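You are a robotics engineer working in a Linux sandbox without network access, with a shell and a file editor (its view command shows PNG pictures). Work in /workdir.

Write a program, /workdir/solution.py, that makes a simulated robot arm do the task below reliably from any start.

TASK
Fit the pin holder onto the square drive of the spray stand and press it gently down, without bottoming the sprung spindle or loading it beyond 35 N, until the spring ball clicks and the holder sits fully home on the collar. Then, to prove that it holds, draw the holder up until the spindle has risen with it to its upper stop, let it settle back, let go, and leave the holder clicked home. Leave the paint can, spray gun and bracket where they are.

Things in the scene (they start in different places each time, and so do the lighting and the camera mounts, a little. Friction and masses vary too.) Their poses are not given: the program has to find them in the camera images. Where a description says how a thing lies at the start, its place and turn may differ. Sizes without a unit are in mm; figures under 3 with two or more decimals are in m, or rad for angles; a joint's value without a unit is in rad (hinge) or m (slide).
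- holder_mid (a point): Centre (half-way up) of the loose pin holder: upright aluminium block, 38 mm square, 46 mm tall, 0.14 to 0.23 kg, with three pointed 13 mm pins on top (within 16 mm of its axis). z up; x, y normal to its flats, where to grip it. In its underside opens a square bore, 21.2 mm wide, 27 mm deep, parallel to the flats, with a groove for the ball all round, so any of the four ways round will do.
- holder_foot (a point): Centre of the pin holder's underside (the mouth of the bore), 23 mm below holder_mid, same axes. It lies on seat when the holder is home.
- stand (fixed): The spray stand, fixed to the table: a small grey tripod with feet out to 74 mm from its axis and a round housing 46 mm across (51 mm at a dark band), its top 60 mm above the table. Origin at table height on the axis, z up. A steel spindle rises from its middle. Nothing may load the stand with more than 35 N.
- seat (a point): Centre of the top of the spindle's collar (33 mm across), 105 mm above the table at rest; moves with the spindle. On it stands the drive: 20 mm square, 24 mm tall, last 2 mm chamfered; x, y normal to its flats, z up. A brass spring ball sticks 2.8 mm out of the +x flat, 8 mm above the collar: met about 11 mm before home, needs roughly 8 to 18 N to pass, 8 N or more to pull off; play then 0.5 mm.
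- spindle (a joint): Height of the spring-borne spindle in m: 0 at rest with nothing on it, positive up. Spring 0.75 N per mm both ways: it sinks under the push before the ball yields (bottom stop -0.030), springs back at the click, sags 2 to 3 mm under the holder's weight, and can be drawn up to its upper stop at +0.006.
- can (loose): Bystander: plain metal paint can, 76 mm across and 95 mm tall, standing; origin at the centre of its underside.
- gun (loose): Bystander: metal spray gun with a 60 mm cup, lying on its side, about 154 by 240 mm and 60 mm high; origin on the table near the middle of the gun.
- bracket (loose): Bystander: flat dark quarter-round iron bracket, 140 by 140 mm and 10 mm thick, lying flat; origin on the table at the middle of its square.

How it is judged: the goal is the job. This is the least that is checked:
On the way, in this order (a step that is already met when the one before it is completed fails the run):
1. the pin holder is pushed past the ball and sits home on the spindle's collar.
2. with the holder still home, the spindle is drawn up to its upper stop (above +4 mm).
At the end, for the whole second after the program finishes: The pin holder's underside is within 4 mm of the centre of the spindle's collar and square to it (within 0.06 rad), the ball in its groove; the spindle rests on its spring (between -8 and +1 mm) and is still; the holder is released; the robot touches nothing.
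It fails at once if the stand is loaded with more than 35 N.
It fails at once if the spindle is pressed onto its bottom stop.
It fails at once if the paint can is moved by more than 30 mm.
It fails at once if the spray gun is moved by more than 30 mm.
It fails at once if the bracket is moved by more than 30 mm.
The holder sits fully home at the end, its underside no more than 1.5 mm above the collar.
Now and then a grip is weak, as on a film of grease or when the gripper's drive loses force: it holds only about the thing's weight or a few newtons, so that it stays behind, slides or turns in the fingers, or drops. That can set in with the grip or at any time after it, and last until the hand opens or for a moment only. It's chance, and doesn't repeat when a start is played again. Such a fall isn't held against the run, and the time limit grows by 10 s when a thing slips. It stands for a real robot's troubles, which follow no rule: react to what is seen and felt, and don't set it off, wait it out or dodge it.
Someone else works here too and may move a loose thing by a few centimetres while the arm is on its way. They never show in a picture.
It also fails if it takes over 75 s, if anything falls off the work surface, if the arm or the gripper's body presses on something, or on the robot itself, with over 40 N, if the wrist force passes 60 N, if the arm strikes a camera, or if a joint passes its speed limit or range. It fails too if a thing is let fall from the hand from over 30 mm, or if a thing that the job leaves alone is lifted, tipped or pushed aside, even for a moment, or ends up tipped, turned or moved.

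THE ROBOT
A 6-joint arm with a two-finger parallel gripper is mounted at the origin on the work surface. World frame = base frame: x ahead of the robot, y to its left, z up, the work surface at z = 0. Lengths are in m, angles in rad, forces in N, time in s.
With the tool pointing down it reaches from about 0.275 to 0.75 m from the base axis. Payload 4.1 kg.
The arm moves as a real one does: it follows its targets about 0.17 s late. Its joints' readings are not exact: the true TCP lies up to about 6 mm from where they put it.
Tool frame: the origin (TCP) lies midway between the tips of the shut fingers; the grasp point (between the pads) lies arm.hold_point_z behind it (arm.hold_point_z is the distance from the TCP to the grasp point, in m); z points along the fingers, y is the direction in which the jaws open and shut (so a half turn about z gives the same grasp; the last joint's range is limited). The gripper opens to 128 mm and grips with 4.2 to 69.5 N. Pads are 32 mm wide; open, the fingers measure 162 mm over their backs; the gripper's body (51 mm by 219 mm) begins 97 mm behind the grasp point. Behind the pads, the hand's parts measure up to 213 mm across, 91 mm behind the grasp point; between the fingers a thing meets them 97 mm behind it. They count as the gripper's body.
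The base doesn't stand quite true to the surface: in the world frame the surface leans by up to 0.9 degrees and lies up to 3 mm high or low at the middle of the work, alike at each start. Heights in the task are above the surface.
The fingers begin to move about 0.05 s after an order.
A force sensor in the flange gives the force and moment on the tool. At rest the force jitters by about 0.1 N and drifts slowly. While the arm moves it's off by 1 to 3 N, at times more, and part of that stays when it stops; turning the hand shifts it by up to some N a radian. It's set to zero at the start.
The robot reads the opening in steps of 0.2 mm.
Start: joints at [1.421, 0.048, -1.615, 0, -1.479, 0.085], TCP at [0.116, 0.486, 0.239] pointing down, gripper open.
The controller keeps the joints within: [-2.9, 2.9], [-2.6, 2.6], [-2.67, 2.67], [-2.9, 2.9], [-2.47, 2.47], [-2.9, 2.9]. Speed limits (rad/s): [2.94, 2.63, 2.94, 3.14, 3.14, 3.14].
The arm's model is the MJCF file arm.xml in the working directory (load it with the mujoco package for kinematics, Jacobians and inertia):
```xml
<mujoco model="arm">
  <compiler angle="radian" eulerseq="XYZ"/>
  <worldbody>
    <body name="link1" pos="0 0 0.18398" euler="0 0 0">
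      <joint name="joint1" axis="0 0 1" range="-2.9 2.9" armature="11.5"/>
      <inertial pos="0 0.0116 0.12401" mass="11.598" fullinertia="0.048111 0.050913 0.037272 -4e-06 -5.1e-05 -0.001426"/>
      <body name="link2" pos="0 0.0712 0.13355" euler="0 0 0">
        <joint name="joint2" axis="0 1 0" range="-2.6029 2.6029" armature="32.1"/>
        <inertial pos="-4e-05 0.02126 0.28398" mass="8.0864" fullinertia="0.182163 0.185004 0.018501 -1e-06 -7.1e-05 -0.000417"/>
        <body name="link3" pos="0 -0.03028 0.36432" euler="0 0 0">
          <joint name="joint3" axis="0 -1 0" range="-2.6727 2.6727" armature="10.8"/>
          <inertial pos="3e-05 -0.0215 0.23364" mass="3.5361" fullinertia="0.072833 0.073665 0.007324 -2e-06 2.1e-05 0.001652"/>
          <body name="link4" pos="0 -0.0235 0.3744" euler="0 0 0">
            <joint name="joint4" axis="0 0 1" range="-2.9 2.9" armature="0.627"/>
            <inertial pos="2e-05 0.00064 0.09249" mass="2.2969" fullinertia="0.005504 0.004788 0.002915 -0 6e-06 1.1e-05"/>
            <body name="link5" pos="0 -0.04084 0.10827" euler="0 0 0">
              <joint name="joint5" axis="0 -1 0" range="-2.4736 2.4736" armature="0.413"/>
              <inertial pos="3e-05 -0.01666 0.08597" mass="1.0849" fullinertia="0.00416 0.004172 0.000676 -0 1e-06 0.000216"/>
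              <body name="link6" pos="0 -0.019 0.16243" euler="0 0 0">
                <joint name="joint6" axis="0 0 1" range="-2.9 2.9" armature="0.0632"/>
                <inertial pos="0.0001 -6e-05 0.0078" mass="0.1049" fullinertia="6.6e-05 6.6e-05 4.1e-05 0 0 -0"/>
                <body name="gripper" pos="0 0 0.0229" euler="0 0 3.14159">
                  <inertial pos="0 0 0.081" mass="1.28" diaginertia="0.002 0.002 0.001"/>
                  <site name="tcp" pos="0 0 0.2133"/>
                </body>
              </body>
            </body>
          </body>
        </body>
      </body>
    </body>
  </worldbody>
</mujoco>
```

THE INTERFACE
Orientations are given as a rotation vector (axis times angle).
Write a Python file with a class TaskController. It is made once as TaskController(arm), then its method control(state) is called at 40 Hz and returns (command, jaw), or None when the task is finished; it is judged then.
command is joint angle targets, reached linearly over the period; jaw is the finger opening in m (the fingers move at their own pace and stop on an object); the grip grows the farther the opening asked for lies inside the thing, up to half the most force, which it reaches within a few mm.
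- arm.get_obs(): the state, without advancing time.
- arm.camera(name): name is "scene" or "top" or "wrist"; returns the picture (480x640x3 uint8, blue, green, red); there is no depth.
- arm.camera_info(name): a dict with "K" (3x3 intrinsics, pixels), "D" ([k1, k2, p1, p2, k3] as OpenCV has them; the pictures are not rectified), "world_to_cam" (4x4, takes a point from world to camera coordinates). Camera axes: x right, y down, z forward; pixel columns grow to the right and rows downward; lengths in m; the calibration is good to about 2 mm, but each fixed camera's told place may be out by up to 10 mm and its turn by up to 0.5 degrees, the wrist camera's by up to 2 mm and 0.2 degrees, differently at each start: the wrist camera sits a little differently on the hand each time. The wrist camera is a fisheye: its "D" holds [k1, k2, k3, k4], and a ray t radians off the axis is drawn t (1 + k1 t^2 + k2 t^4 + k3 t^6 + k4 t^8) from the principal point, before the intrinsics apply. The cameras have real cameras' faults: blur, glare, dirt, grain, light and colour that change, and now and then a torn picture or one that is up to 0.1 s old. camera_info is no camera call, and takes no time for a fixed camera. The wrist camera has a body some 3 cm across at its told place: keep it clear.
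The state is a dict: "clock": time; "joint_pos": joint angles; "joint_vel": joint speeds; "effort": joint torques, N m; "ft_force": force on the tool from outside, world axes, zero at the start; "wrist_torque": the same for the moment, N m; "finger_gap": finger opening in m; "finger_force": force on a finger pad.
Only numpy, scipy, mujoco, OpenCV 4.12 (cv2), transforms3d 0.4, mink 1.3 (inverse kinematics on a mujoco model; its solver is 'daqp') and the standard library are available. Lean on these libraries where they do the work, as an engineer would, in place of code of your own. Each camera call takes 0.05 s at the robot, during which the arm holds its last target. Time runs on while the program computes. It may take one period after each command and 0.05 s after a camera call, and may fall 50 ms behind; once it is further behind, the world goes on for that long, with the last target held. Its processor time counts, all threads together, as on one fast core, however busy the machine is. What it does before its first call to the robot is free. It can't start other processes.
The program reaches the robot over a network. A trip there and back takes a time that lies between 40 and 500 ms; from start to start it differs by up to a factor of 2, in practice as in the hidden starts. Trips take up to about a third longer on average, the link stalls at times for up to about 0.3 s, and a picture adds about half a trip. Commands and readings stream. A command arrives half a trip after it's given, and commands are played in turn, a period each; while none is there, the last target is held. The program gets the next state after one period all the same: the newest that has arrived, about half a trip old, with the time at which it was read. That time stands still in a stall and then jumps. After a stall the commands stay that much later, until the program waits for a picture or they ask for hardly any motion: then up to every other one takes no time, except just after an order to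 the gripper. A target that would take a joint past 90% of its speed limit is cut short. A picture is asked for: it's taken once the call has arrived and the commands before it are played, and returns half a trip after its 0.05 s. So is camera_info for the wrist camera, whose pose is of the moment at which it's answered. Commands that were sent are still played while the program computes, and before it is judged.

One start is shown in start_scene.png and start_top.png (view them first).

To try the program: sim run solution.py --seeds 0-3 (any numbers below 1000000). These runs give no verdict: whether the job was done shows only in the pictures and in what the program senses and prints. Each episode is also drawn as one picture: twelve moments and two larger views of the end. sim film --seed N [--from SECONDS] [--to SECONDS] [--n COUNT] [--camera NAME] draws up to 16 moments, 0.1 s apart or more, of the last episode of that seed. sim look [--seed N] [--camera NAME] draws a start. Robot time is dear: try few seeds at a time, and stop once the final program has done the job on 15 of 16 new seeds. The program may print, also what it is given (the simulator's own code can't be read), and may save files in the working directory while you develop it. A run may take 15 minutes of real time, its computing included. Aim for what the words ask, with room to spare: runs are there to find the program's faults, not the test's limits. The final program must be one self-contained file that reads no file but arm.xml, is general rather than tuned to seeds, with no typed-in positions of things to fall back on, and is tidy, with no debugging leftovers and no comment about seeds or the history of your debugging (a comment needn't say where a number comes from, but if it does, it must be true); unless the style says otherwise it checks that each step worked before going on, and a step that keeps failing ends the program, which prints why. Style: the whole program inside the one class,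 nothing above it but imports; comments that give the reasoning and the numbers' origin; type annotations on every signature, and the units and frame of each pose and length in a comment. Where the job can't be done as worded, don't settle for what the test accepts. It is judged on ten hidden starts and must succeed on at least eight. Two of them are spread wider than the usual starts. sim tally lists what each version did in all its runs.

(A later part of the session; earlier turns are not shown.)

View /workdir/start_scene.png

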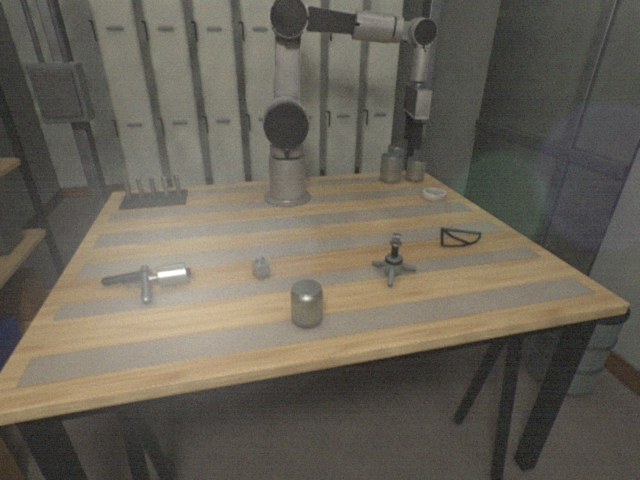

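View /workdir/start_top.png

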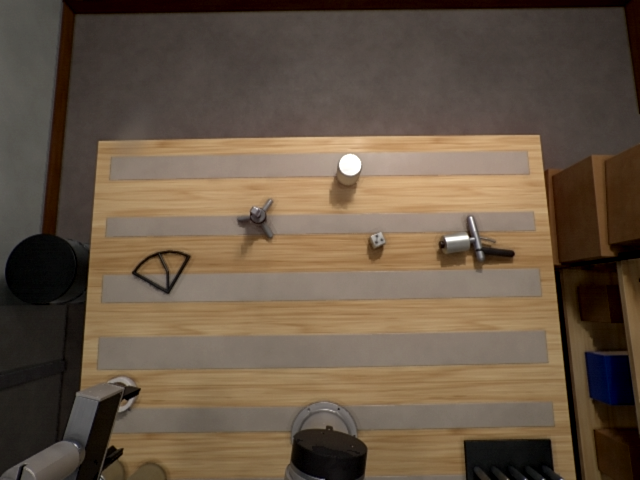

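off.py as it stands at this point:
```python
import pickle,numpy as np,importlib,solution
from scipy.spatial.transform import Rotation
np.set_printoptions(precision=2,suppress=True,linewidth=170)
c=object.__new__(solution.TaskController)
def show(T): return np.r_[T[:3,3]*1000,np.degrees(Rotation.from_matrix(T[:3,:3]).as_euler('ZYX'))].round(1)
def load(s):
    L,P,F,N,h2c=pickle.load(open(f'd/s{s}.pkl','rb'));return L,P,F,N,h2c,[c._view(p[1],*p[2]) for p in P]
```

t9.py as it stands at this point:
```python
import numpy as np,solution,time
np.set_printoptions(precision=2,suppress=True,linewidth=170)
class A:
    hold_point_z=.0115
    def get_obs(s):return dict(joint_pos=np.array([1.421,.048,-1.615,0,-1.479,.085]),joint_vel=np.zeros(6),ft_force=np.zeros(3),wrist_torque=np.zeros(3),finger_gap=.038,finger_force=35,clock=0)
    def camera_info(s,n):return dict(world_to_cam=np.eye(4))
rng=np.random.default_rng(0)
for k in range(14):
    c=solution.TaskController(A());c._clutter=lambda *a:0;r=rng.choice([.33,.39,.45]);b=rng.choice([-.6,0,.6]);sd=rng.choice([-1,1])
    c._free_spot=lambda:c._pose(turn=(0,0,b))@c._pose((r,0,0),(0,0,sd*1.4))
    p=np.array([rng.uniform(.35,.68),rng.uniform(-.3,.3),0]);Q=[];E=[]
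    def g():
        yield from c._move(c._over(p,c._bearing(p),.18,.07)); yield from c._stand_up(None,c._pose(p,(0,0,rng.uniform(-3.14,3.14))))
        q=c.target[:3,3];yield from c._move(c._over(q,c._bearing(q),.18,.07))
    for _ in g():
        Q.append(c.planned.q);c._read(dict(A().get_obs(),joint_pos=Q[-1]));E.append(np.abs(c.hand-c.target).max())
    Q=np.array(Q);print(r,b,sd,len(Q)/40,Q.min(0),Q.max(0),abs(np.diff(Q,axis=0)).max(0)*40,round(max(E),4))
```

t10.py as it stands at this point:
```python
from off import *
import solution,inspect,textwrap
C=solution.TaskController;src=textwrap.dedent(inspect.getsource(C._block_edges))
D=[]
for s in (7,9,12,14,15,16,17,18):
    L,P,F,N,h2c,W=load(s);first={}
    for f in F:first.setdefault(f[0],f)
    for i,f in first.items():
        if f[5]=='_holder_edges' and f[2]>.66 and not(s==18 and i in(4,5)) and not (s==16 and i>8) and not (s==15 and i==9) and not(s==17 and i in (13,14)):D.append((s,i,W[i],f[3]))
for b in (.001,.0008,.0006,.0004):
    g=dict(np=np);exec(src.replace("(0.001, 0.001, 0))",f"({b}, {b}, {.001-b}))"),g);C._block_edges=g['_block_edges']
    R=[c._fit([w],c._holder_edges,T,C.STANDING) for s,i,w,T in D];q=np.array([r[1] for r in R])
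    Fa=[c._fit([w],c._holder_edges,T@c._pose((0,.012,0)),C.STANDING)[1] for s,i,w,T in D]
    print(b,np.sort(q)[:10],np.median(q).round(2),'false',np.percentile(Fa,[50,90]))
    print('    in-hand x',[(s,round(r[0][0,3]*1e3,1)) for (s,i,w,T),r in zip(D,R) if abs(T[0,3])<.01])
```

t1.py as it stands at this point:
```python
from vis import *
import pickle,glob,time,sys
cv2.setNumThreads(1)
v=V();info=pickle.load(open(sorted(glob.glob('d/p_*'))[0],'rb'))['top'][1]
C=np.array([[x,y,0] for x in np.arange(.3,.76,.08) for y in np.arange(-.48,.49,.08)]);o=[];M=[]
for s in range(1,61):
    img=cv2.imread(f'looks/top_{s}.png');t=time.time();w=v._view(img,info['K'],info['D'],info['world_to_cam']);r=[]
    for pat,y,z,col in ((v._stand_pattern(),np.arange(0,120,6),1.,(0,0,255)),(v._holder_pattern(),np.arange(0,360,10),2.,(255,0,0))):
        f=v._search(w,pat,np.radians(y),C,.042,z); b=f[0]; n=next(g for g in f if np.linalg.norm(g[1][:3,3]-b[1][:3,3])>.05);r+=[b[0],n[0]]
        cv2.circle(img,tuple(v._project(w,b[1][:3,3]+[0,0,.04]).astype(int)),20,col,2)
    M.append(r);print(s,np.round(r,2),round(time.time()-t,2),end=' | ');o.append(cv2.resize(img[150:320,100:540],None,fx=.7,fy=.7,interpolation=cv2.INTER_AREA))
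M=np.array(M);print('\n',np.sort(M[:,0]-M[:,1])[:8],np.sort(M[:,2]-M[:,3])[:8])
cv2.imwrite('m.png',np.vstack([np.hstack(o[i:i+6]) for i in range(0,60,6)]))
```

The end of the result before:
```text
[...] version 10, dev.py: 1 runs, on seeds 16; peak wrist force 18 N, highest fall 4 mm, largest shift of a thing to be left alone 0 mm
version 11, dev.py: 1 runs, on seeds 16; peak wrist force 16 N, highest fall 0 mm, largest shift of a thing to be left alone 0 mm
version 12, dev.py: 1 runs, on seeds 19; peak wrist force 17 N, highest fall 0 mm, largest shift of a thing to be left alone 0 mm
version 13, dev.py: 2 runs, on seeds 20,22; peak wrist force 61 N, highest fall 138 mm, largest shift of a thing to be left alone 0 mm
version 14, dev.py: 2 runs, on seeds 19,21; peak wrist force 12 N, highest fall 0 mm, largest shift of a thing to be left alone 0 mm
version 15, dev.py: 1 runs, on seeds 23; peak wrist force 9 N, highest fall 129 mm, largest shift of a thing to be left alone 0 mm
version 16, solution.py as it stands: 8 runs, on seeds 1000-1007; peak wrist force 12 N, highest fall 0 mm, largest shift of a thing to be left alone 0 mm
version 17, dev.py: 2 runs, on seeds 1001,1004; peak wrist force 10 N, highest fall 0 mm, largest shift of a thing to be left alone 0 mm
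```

```bash
cd /workdir && sed -n 230,250p solution.py; sed -n 719,731p solution.py; cat > t9.py <<'E'
from off import *
import cv2
L,P,F,N,h2c,W=load(1001)
cv2.imwrite('m.png',cv2.resize(P[0][1],None,fx=2,fy=2,interpolation=cv2.INTER_CUBIC))
tiles=[(x,y,0.) for x in np.arange(.28,.77,.08) for y in np.arange(-.52,.53,.08) if np.hypot(x,y)<.8]
for s,p in c._search(W[0],c._holder_pattern(),c._turns(360,10),tiles,.042,2)[:16]: print(round(s,2),show(p),c._project(W[0],p[:3,3][None]+(0,0,.046)))
print('\n'.join(N))
E
python t9.py
```

View /workdir/m.png

```text
        for yaw in (nearest, nearest - np.copysign(np.pi / 2, nearest - bearing)):
            frame = self._pose(holder[:3, 3], (0, 0, yaw))
            # The open fingers' footprints, with 8 mm or more to spare.
            clutter = max(self._clutter(view, frame, (-0.024, 0.024), (side * 0.03, side * 0.06), 0.03)
                          for side in (-1, 1))
            costs[yaw] = clutter + self._crowded(frame) + 0.04 * abs(yaw - bearing)
        return min(costs, key=costs.get)

    def _crowded(self, hand: np.ndarray) -> bool:
        """Whether the open hand, lowered to the surface there, would come within 5 mm of the
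        stand: its body (51 x 219 mm) of the drive's corners, or a finger of a leg."""
        to_hand = np.linalg.inv(hand) @ self.stand
        legs = np.vstack([np.linspace(0, 0.067, 12)[:, None] * turn[:, 0] for turn in self._turns(360, 120)])
        reach = abs(self._apply(to_hand, legs)[:, :2])
        return bool(np.all(reach[0] < (0.045, 0.129)) or np.all(reach < (0.029, 0.061), axis=1).any())

    def _grasp(self) -> Generator:
        """Looks again from 21 mm above the pins and from around the holder, grips and lifts."""
        # Close to the stand, a grip 17 mm higher passes over both its legs and its drive.
        grip = self.GRIP + 0.017 * self._crowded(self.holder)
        for height, speed in ((0.08, 0.3), (grip, 0.07)):
    def _stand_pattern(self) -> np.ndarray:
        """Legs, toes and the dark band."""
        toes = [self._strokes((turn @ (0.073, -0.003, 0.008), turn @ (0.073, 0.003, 0.008)), 1, self.BLUE)
                for turn in self._turns(360, 120)]
        band = self._strokes(self._ring(0.0255, 0.056, 12), 1, self.DARK)
        return np.vstack([self._leg_edges((0, 0, 1.0)), band, *toes])

    def _stand_edges(self, eye: np.ndarray) -> np.ndarray:
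        """Legs, band, collar and drive, less what the parts above them hide."""
        edges = np.vstack([self._leg_edges(eye), self._drive_edges(),
                           self._strokes(self._ring(0.0255, 0.056, 24), 1, self.DARK),
                           self._strokes(self._ring(0.0165, self.SEAT, 16), 1, self.ANY, 0.5)])
        middles = (edges[:, :3] + edges[:, 3:6]) / 2
0.63 [ 512.   466.2    0.  -170.     0.     0. ] [[150.58 263.6 ]]
0.52 [651.1  69.8   0.  170.    0.    0. ] [[284.97 220.71]]
0.51 [506.8 503.9   0.   10.    0.    0. ] [[137.78 265.05]]
0.51 [474.3 414.6   0.  -80.    0.    0. ] [[166.95 276.59]]
0.51 [ 551.3 -557.4    0.   -80.     0.     0. ] [[488.94 257.17]]
0.51 [ 464.  -519.6    0.  -150.     0.     0. ] [[478.24 285.5 ]]
0.5 [475.7 337.3   0.    0.    0.    0. ] [[193.05 276.64]]
0.5 [570.  487.2   0.    0.    0.    0. ] [[145.18 244.2 ]]
0.49 [481.5 338.    0.  170.    0.    0. ] [[192.92 274.71]]
0.49 [647.7  92.9   0.  120.    0.    0. ] [[277.3  221.63]]
0.49 [584.7 438.8   0.  100.    0.    0. ] [[161.66 239.71]]
0.49 [784.6 -58.2   0.  -60.    0.    0. ] [[327.52 179.61]]
0.47 [633.  74.   0. 170.   0.   0.] [[283.39 226.49]]
0.47 [ 758. -106.    0.    0.    0.    0.] [[342.83 188.23]]
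0.46 [630.   78.9   0.   70.    0.    0. ] [[281.74 227.44]]
0.45 [ 546.3 -458.     0.    90.     0.     0. ] [[457.3 258.2]]
3.5   fit FREE 0.91 [654.6, 79.0, -3.1, 29.2, 0.2, 0.7] 0.85
7.4   fit FREE 0.87 [655.9, 79.4, -1.2, 29.2, 0.0, -0.2] 0.23
7.4 seat [655.6, 79.9, 103.8, -60.8, 0.0, 0.0] -0.0012
10.1   fit STANDING 0.53 [503.6, 436.9, -1.2, 80.0, -0.0, 0.0] 0.57
10.5   fit STANDING 0.52 [503.7, 436.6, -1.2, 78.9, 0.0, 0.0] 0.58
12.8   fit STANDING 0.84 [657.2, 84.9, -1.2, 118.9, 0.0, 0.0] 0.58
15.0   fit STANDING 0.65 [642.1, 69.7, -1.2, 36.3, 0.0, 0.0] 0.46
15.3   fit STANDING 0.50 [642.6, 70.9, -1.2, 44.7, -0.0, -0.0] 0.45
15.6   fit STANDING 0.50 [640.6, 71.4, -1.2, 36.7, 0.0, -0.0] 0.46
15.6 _recover
16.4   fit ON_AXIS 0.47 [655.4, 79.9, 102.1, 29.3, 0.5, -0.0] 
16.7   fit ON_AXIS 0.47 [655.6, 79.9, 102.2, 29.4, 0.4, -0.0] 
17.0   fit ON_AXIS 0.48 [655.6, 79.9, 102.3, 29.5, 0.5, -0.0] 
19.2   fit STANDING 0.67 [653.8, 76.5, -1.2, 22.5, 0.0, 0.0] 0.51
19.7   fit STANDING 0.64 [653.3, 78.1, -1.2, 24.9, 0.0, 0.0] 0.51
19.7 _recover
24.8   fit STANDING 0.52 [502.9, 433.0, -1.2, 76.9, -0.0, -0.0] 0.58
25.2   fit STANDING 0.48 [503.4, 435.3, -1.2, 77.9, 0.0, 0.0] 0.58
27.4   fit STANDING 0.73 [657.0, 85.1, -1.2, 120.3, 0.0, 0.0] 0.55
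27.9   fit STANDING 0.83 [657.4, 85.0, -1.2, 118.7, 0.0, 0.0] 0.55
30.1   fit STANDING 0.54 [642.2, 69.6, -1.2, 36.5, 0.0, 0.0] 0.47
30.4   fit STANDING 0.57 [641.9, 69.8, -1.2, 36.0, 0.0, 0.0] 0.47
30.7   fit STANDING 0.57 [641.8, 69.8, -1.2, 36.5, 0.0, 0.0] 0.46
30.7 _recover
31.5   fit ON_AXIS 0.52 [655.5, 79.9, 102.0, 29.1, 0.5, 0.1] 
31.8   fit ON_AXIS 0.51 [655.6, 79.9, 102.0, 29.3, 0.5, 0.0] 
32.1   fit ON_AXIS 0.52 [655.5, 79.9, 102.0, 29.1, 0.5, 0.1] 
34.4   fit STANDING 0.71 [654.0, 81.1, -1.2, 117.4, -0.0, -0.0] 0.54
34.8   fit STANDING 0.76 [654.2, 81.1, -1.2, 117.2, -0.0, -0.0] 0.53
34.8 _recover
39.8   fit STANDING 0.50 [503.3, 434.7, -1.2, 77.2, 0.0, -0.0] 0.57
40.2   fit STANDING 0.48 [503.4, 435.1, -1.2, 78.2, 0.0, 0.0] 0.57
42.5   fit STANDING 0.73 [646.6, 78.5, -1.2, 30.9, -0.0, 0.0] 0.55
43.0   fit STANDING 0.77 [655.8, 85.9, -1.2, 126.9, 0.0, 0.0] 0.53
45.2   fit STANDING 0.71 [644.8, 63.3, -1.2, 31.6, 0.0, 0.0] 0.49
45.2 _recover
46.0   fit ON_AXIS 0.50 [655.3, 80.0, 101.5, 30.4, 0.1, 0.1] 
46.3   fit ON_AXIS 0.50 [655.2, 80.0, 101.5, 30.6, 0.2, 0.1] 
46.6   fit ON_AXIS 0.49 [655.1, 80.0, 101.3, 30.2, 0.1, 0.2] 
48.8   fit STANDING 0.74 [653.0, 79.9, -1.2, 116.3, 0.0, -0.0] 0.54
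49.2   fit STANDING 0.77 [653.0, 80.0, -1.2, 116.2, 0.0, 0.0] 0.51
49.2 _recover
```

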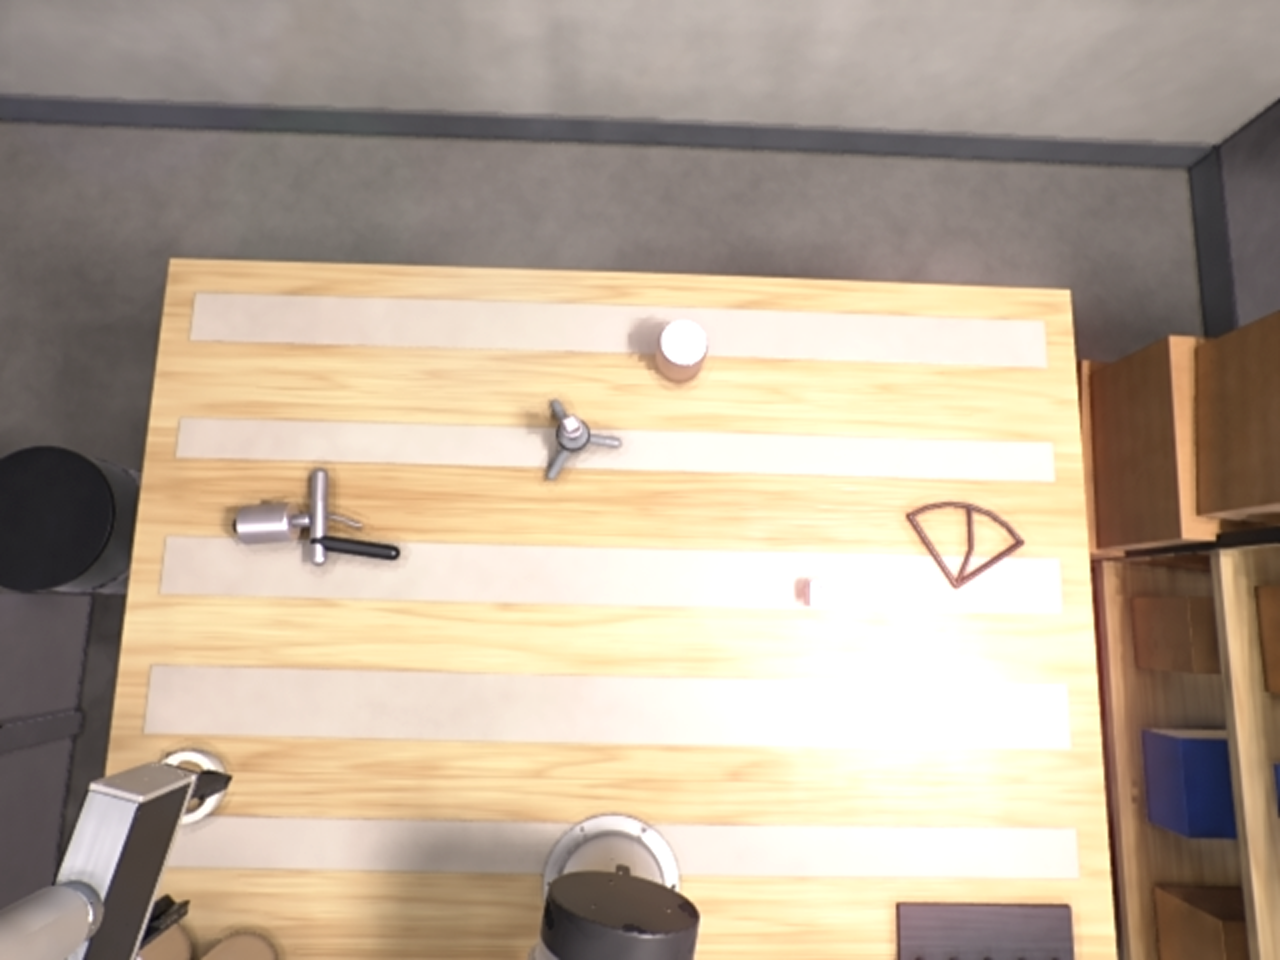

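```bash
cd /workdir && sim look --seed 1001 --camera scene; ls looks | head -5; ls looks | wc -l; ls *.png; python - <<'E'
import pickle,glob
d=pickle.load(open(sorted(glob.glob('d/p_*'))[0],'rb'));print(d.keys())
import numpy as np
for k in ('top','scene'): print(k,d[k][1],np.linalg.inv(d[k][1]['world_to_cam'])[:3,3])
E
```

```text
picture: /workdir/pics/look_71.png
top_1.png
top_10.png
top_11.png
top_12.png
top_13.png
60
m.png
m1.png
m2.png
m3.png
start_scene.png
start_top.png
dict_keys(['top', 'scene', 'wrist'])
top {'K': array([[390.11,   0.  , 318.37],
       [  0.  , 389.63, 241.48],
       [  0.  ,   0.  ,   1.  ]]), 'D': array([-5.351e-02,  6.217e-02,  3.000e-05,  8.800e-04, -2.040e-02]), 'world_to_cam': array([[-0.019758  , -0.99968257, -0.01563251,  0.01408906],
       [-0.98384267,  0.02222295, -0.1776506 ,  0.60009596],
       [ 0.17794161,  0.01186991, -0.98396946,  1.14721332],
       [ 0.        ,  0.        ,  0.        ,  1.        ]])} [ 0.38654141 -0.01286863  1.23565052]
scene {'K': array([[393.61,   0.  , 317.26],
       [  0.  , 393.09, 241.02],
       [  0.  ,   0.  ,   1.  ]]), 'D': array([-0.04968,  0.05976, -0.0006 ,  0.00123, -0.02101]), 'world_to_cam': array([[ 0.28796989,  0.95747085,  0.01797001, -0.17539677],
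       [ 0.44305436, -0.11657072, -0.88888362, -0.19237703],
       [-0.84898538,  0.26393341, -0.45778049,  1.65316846],
       [ 0.        ,  0.        ,  0.        ,  1.        ]])} [ 1.53925832 -0.29081462  0.58893936]
```

View /workdir/pics/look_71.png

```bash
cd /workdir && cat > t10.py <<'E'
from off import *
import cv2,glob
info=pickle.load(open(sorted(glob.glob('d/p_*'))[0],'rb'))['top'][1]
tiles=[(x,y,0.) for x in np.arange(.28,.77,.08) for y in np.arange(-.52,.53,.08) if np.hypot(x,y)<.8]
R=[];o=[]
for s in range(1,61):
    im=cv2.imread(f'looks/top_{s}.png');w=c._view(im,info,info['world_to_cam'])
    a=c._search(w,c._stand_pattern(),c._turns(120,6),tiles,.042,1)[0];b=c._search(w,c._holder_pattern(),c._turns(360,10),tiles,.042,2)[0]
    R.append(np.r_[a[1][:2,3],b[1][:2,3],np.linalg.norm(a[1][:2,3]-b[1][:2,3]),b[0]])
    uv=c._project(w,b[1][:3,3][None]+(0,0,.03))[0];t=cv2.resize(cv2.getRectSubPix(im,(40,40),tuple(uv)),None,fx=3,fy=3,interpolation=cv2.INTER_CUBIC);cv2.putText(t,f'{s} {b[0]:.2f}',(2,12),0,.42,(255,0,0));o.append(t)
R=np.array(R);np.save('truth.npy',R);print(R.min(0),R.max(0));print(np.sort(R[:,4])[:10]);print(R[np.argsort(R[:,3])][:,:4].T)
cv2.imwrite('m2.png',np.vstack([np.hstack(o[i:i+10]) for i in range(0,60,10)]))
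E
python t10.py
```

View /workdir/m2.png

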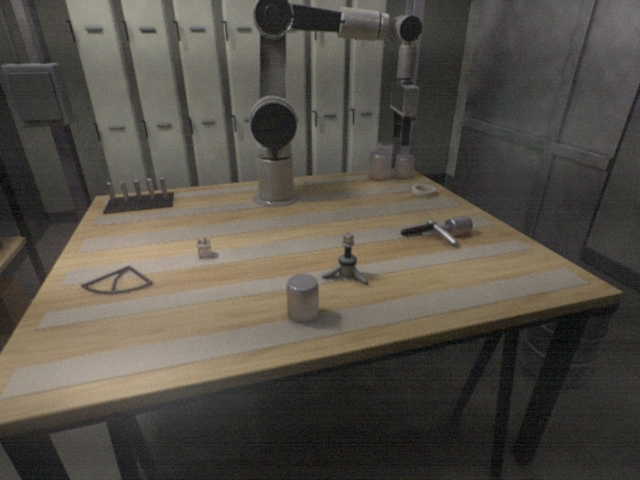

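```text
[ 0.4  -0.28  0.41 -0.29  0.16  0.58] [0.68 0.31 0.72 0.46 0.72 0.91]
[0.16 0.16 0.19 0.19 0.23 0.24 0.24 0.24 0.24 0.25]
[[ 0.48  0.47  0.67  0.51  0.58  0.44  0.48  0.5   0.65  0.68  0.5   0.4   0.5   0.65  0.67  0.45  0.53  0.44  0.59  0.62  0.62  0.58  0.56  0.62  0.53  0.49  0.52
   0.54  0.64  0.43  0.58  0.62  0.44  0.63  0.4   0.47  0.57  0.57  0.56  0.46  0.5   0.61  0.53  0.51  0.52  0.59  0.57  0.58  0.49  0.53  0.52  0.59  0.44  0.5
   0.45  0.47  0.43  0.52  0.63  0.47]
 [ 0.04  0.08  0.08  0.28  0.2   0.16  0.22  0.29  0.2   0.11  0.2   0.13  0.29  0.27  0.16  0.08  0.09  0.22  0.11  0.22  0.05  0.11  0.08  0.14  0.31  0.22  0.17
   0.24  0.14  0.1  -0.11 -0.08 -0.24 -0.11 -0.26  0.04 -0.28 -0.17 -0.23 -0.13 -0.13 -0.15 -0.21 -0.08 -0.17 -0.09 -0.21 -0.12 -0.14 -0.08 -0.26 -0.11 -0.22 -0.12
  -0.21 -0.18 -0.1  -0.1  -0.15 -0.24]
 [ 0.5   0.42  0.46  0.61  0.49  0.59  0.59  0.64  0.6   0.5   0.61  0.57  0.54  0.64  0.61  0.51  0.59  0.53  0.56  0.72  0.45  0.59  0.49  0.56  0.67  0.41  0.53
   0.53  0.45  0.65  0.59  0.52  0.57  0.48  0.61  0.6   0.43  0.53  0.51  0.62  0.52  0.54  0.49  0.6   0.56  0.49  0.5   0.63  0.49  0.47  0.61  0.44  0.46  0.55
   0.48  0.51  0.54  0.51  0.6   0.61]
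 [-0.29 -0.28 -0.25 -0.25 -0.24 -0.22 -0.21 -0.21 -0.2  -0.19 -0.19 -0.18 -0.18 -0.17 -0.16 -0.16 -0.16 -0.15 -0.14 -0.13 -0.12 -0.12 -0.1  -0.09 -0.08 -0.07 -0.07
  -0.07 -0.06 -0.    0.05  0.08  0.12  0.12  0.13  0.14  0.14  0.15  0.15  0.16  0.18  0.18  0.19  0.19  0.2   0.21  0.22  0.23  0.24  0.25  0.28  0.28  0.29  0.32
   0.32  0.32  0.34  0.36  0.45  0.46]]
```

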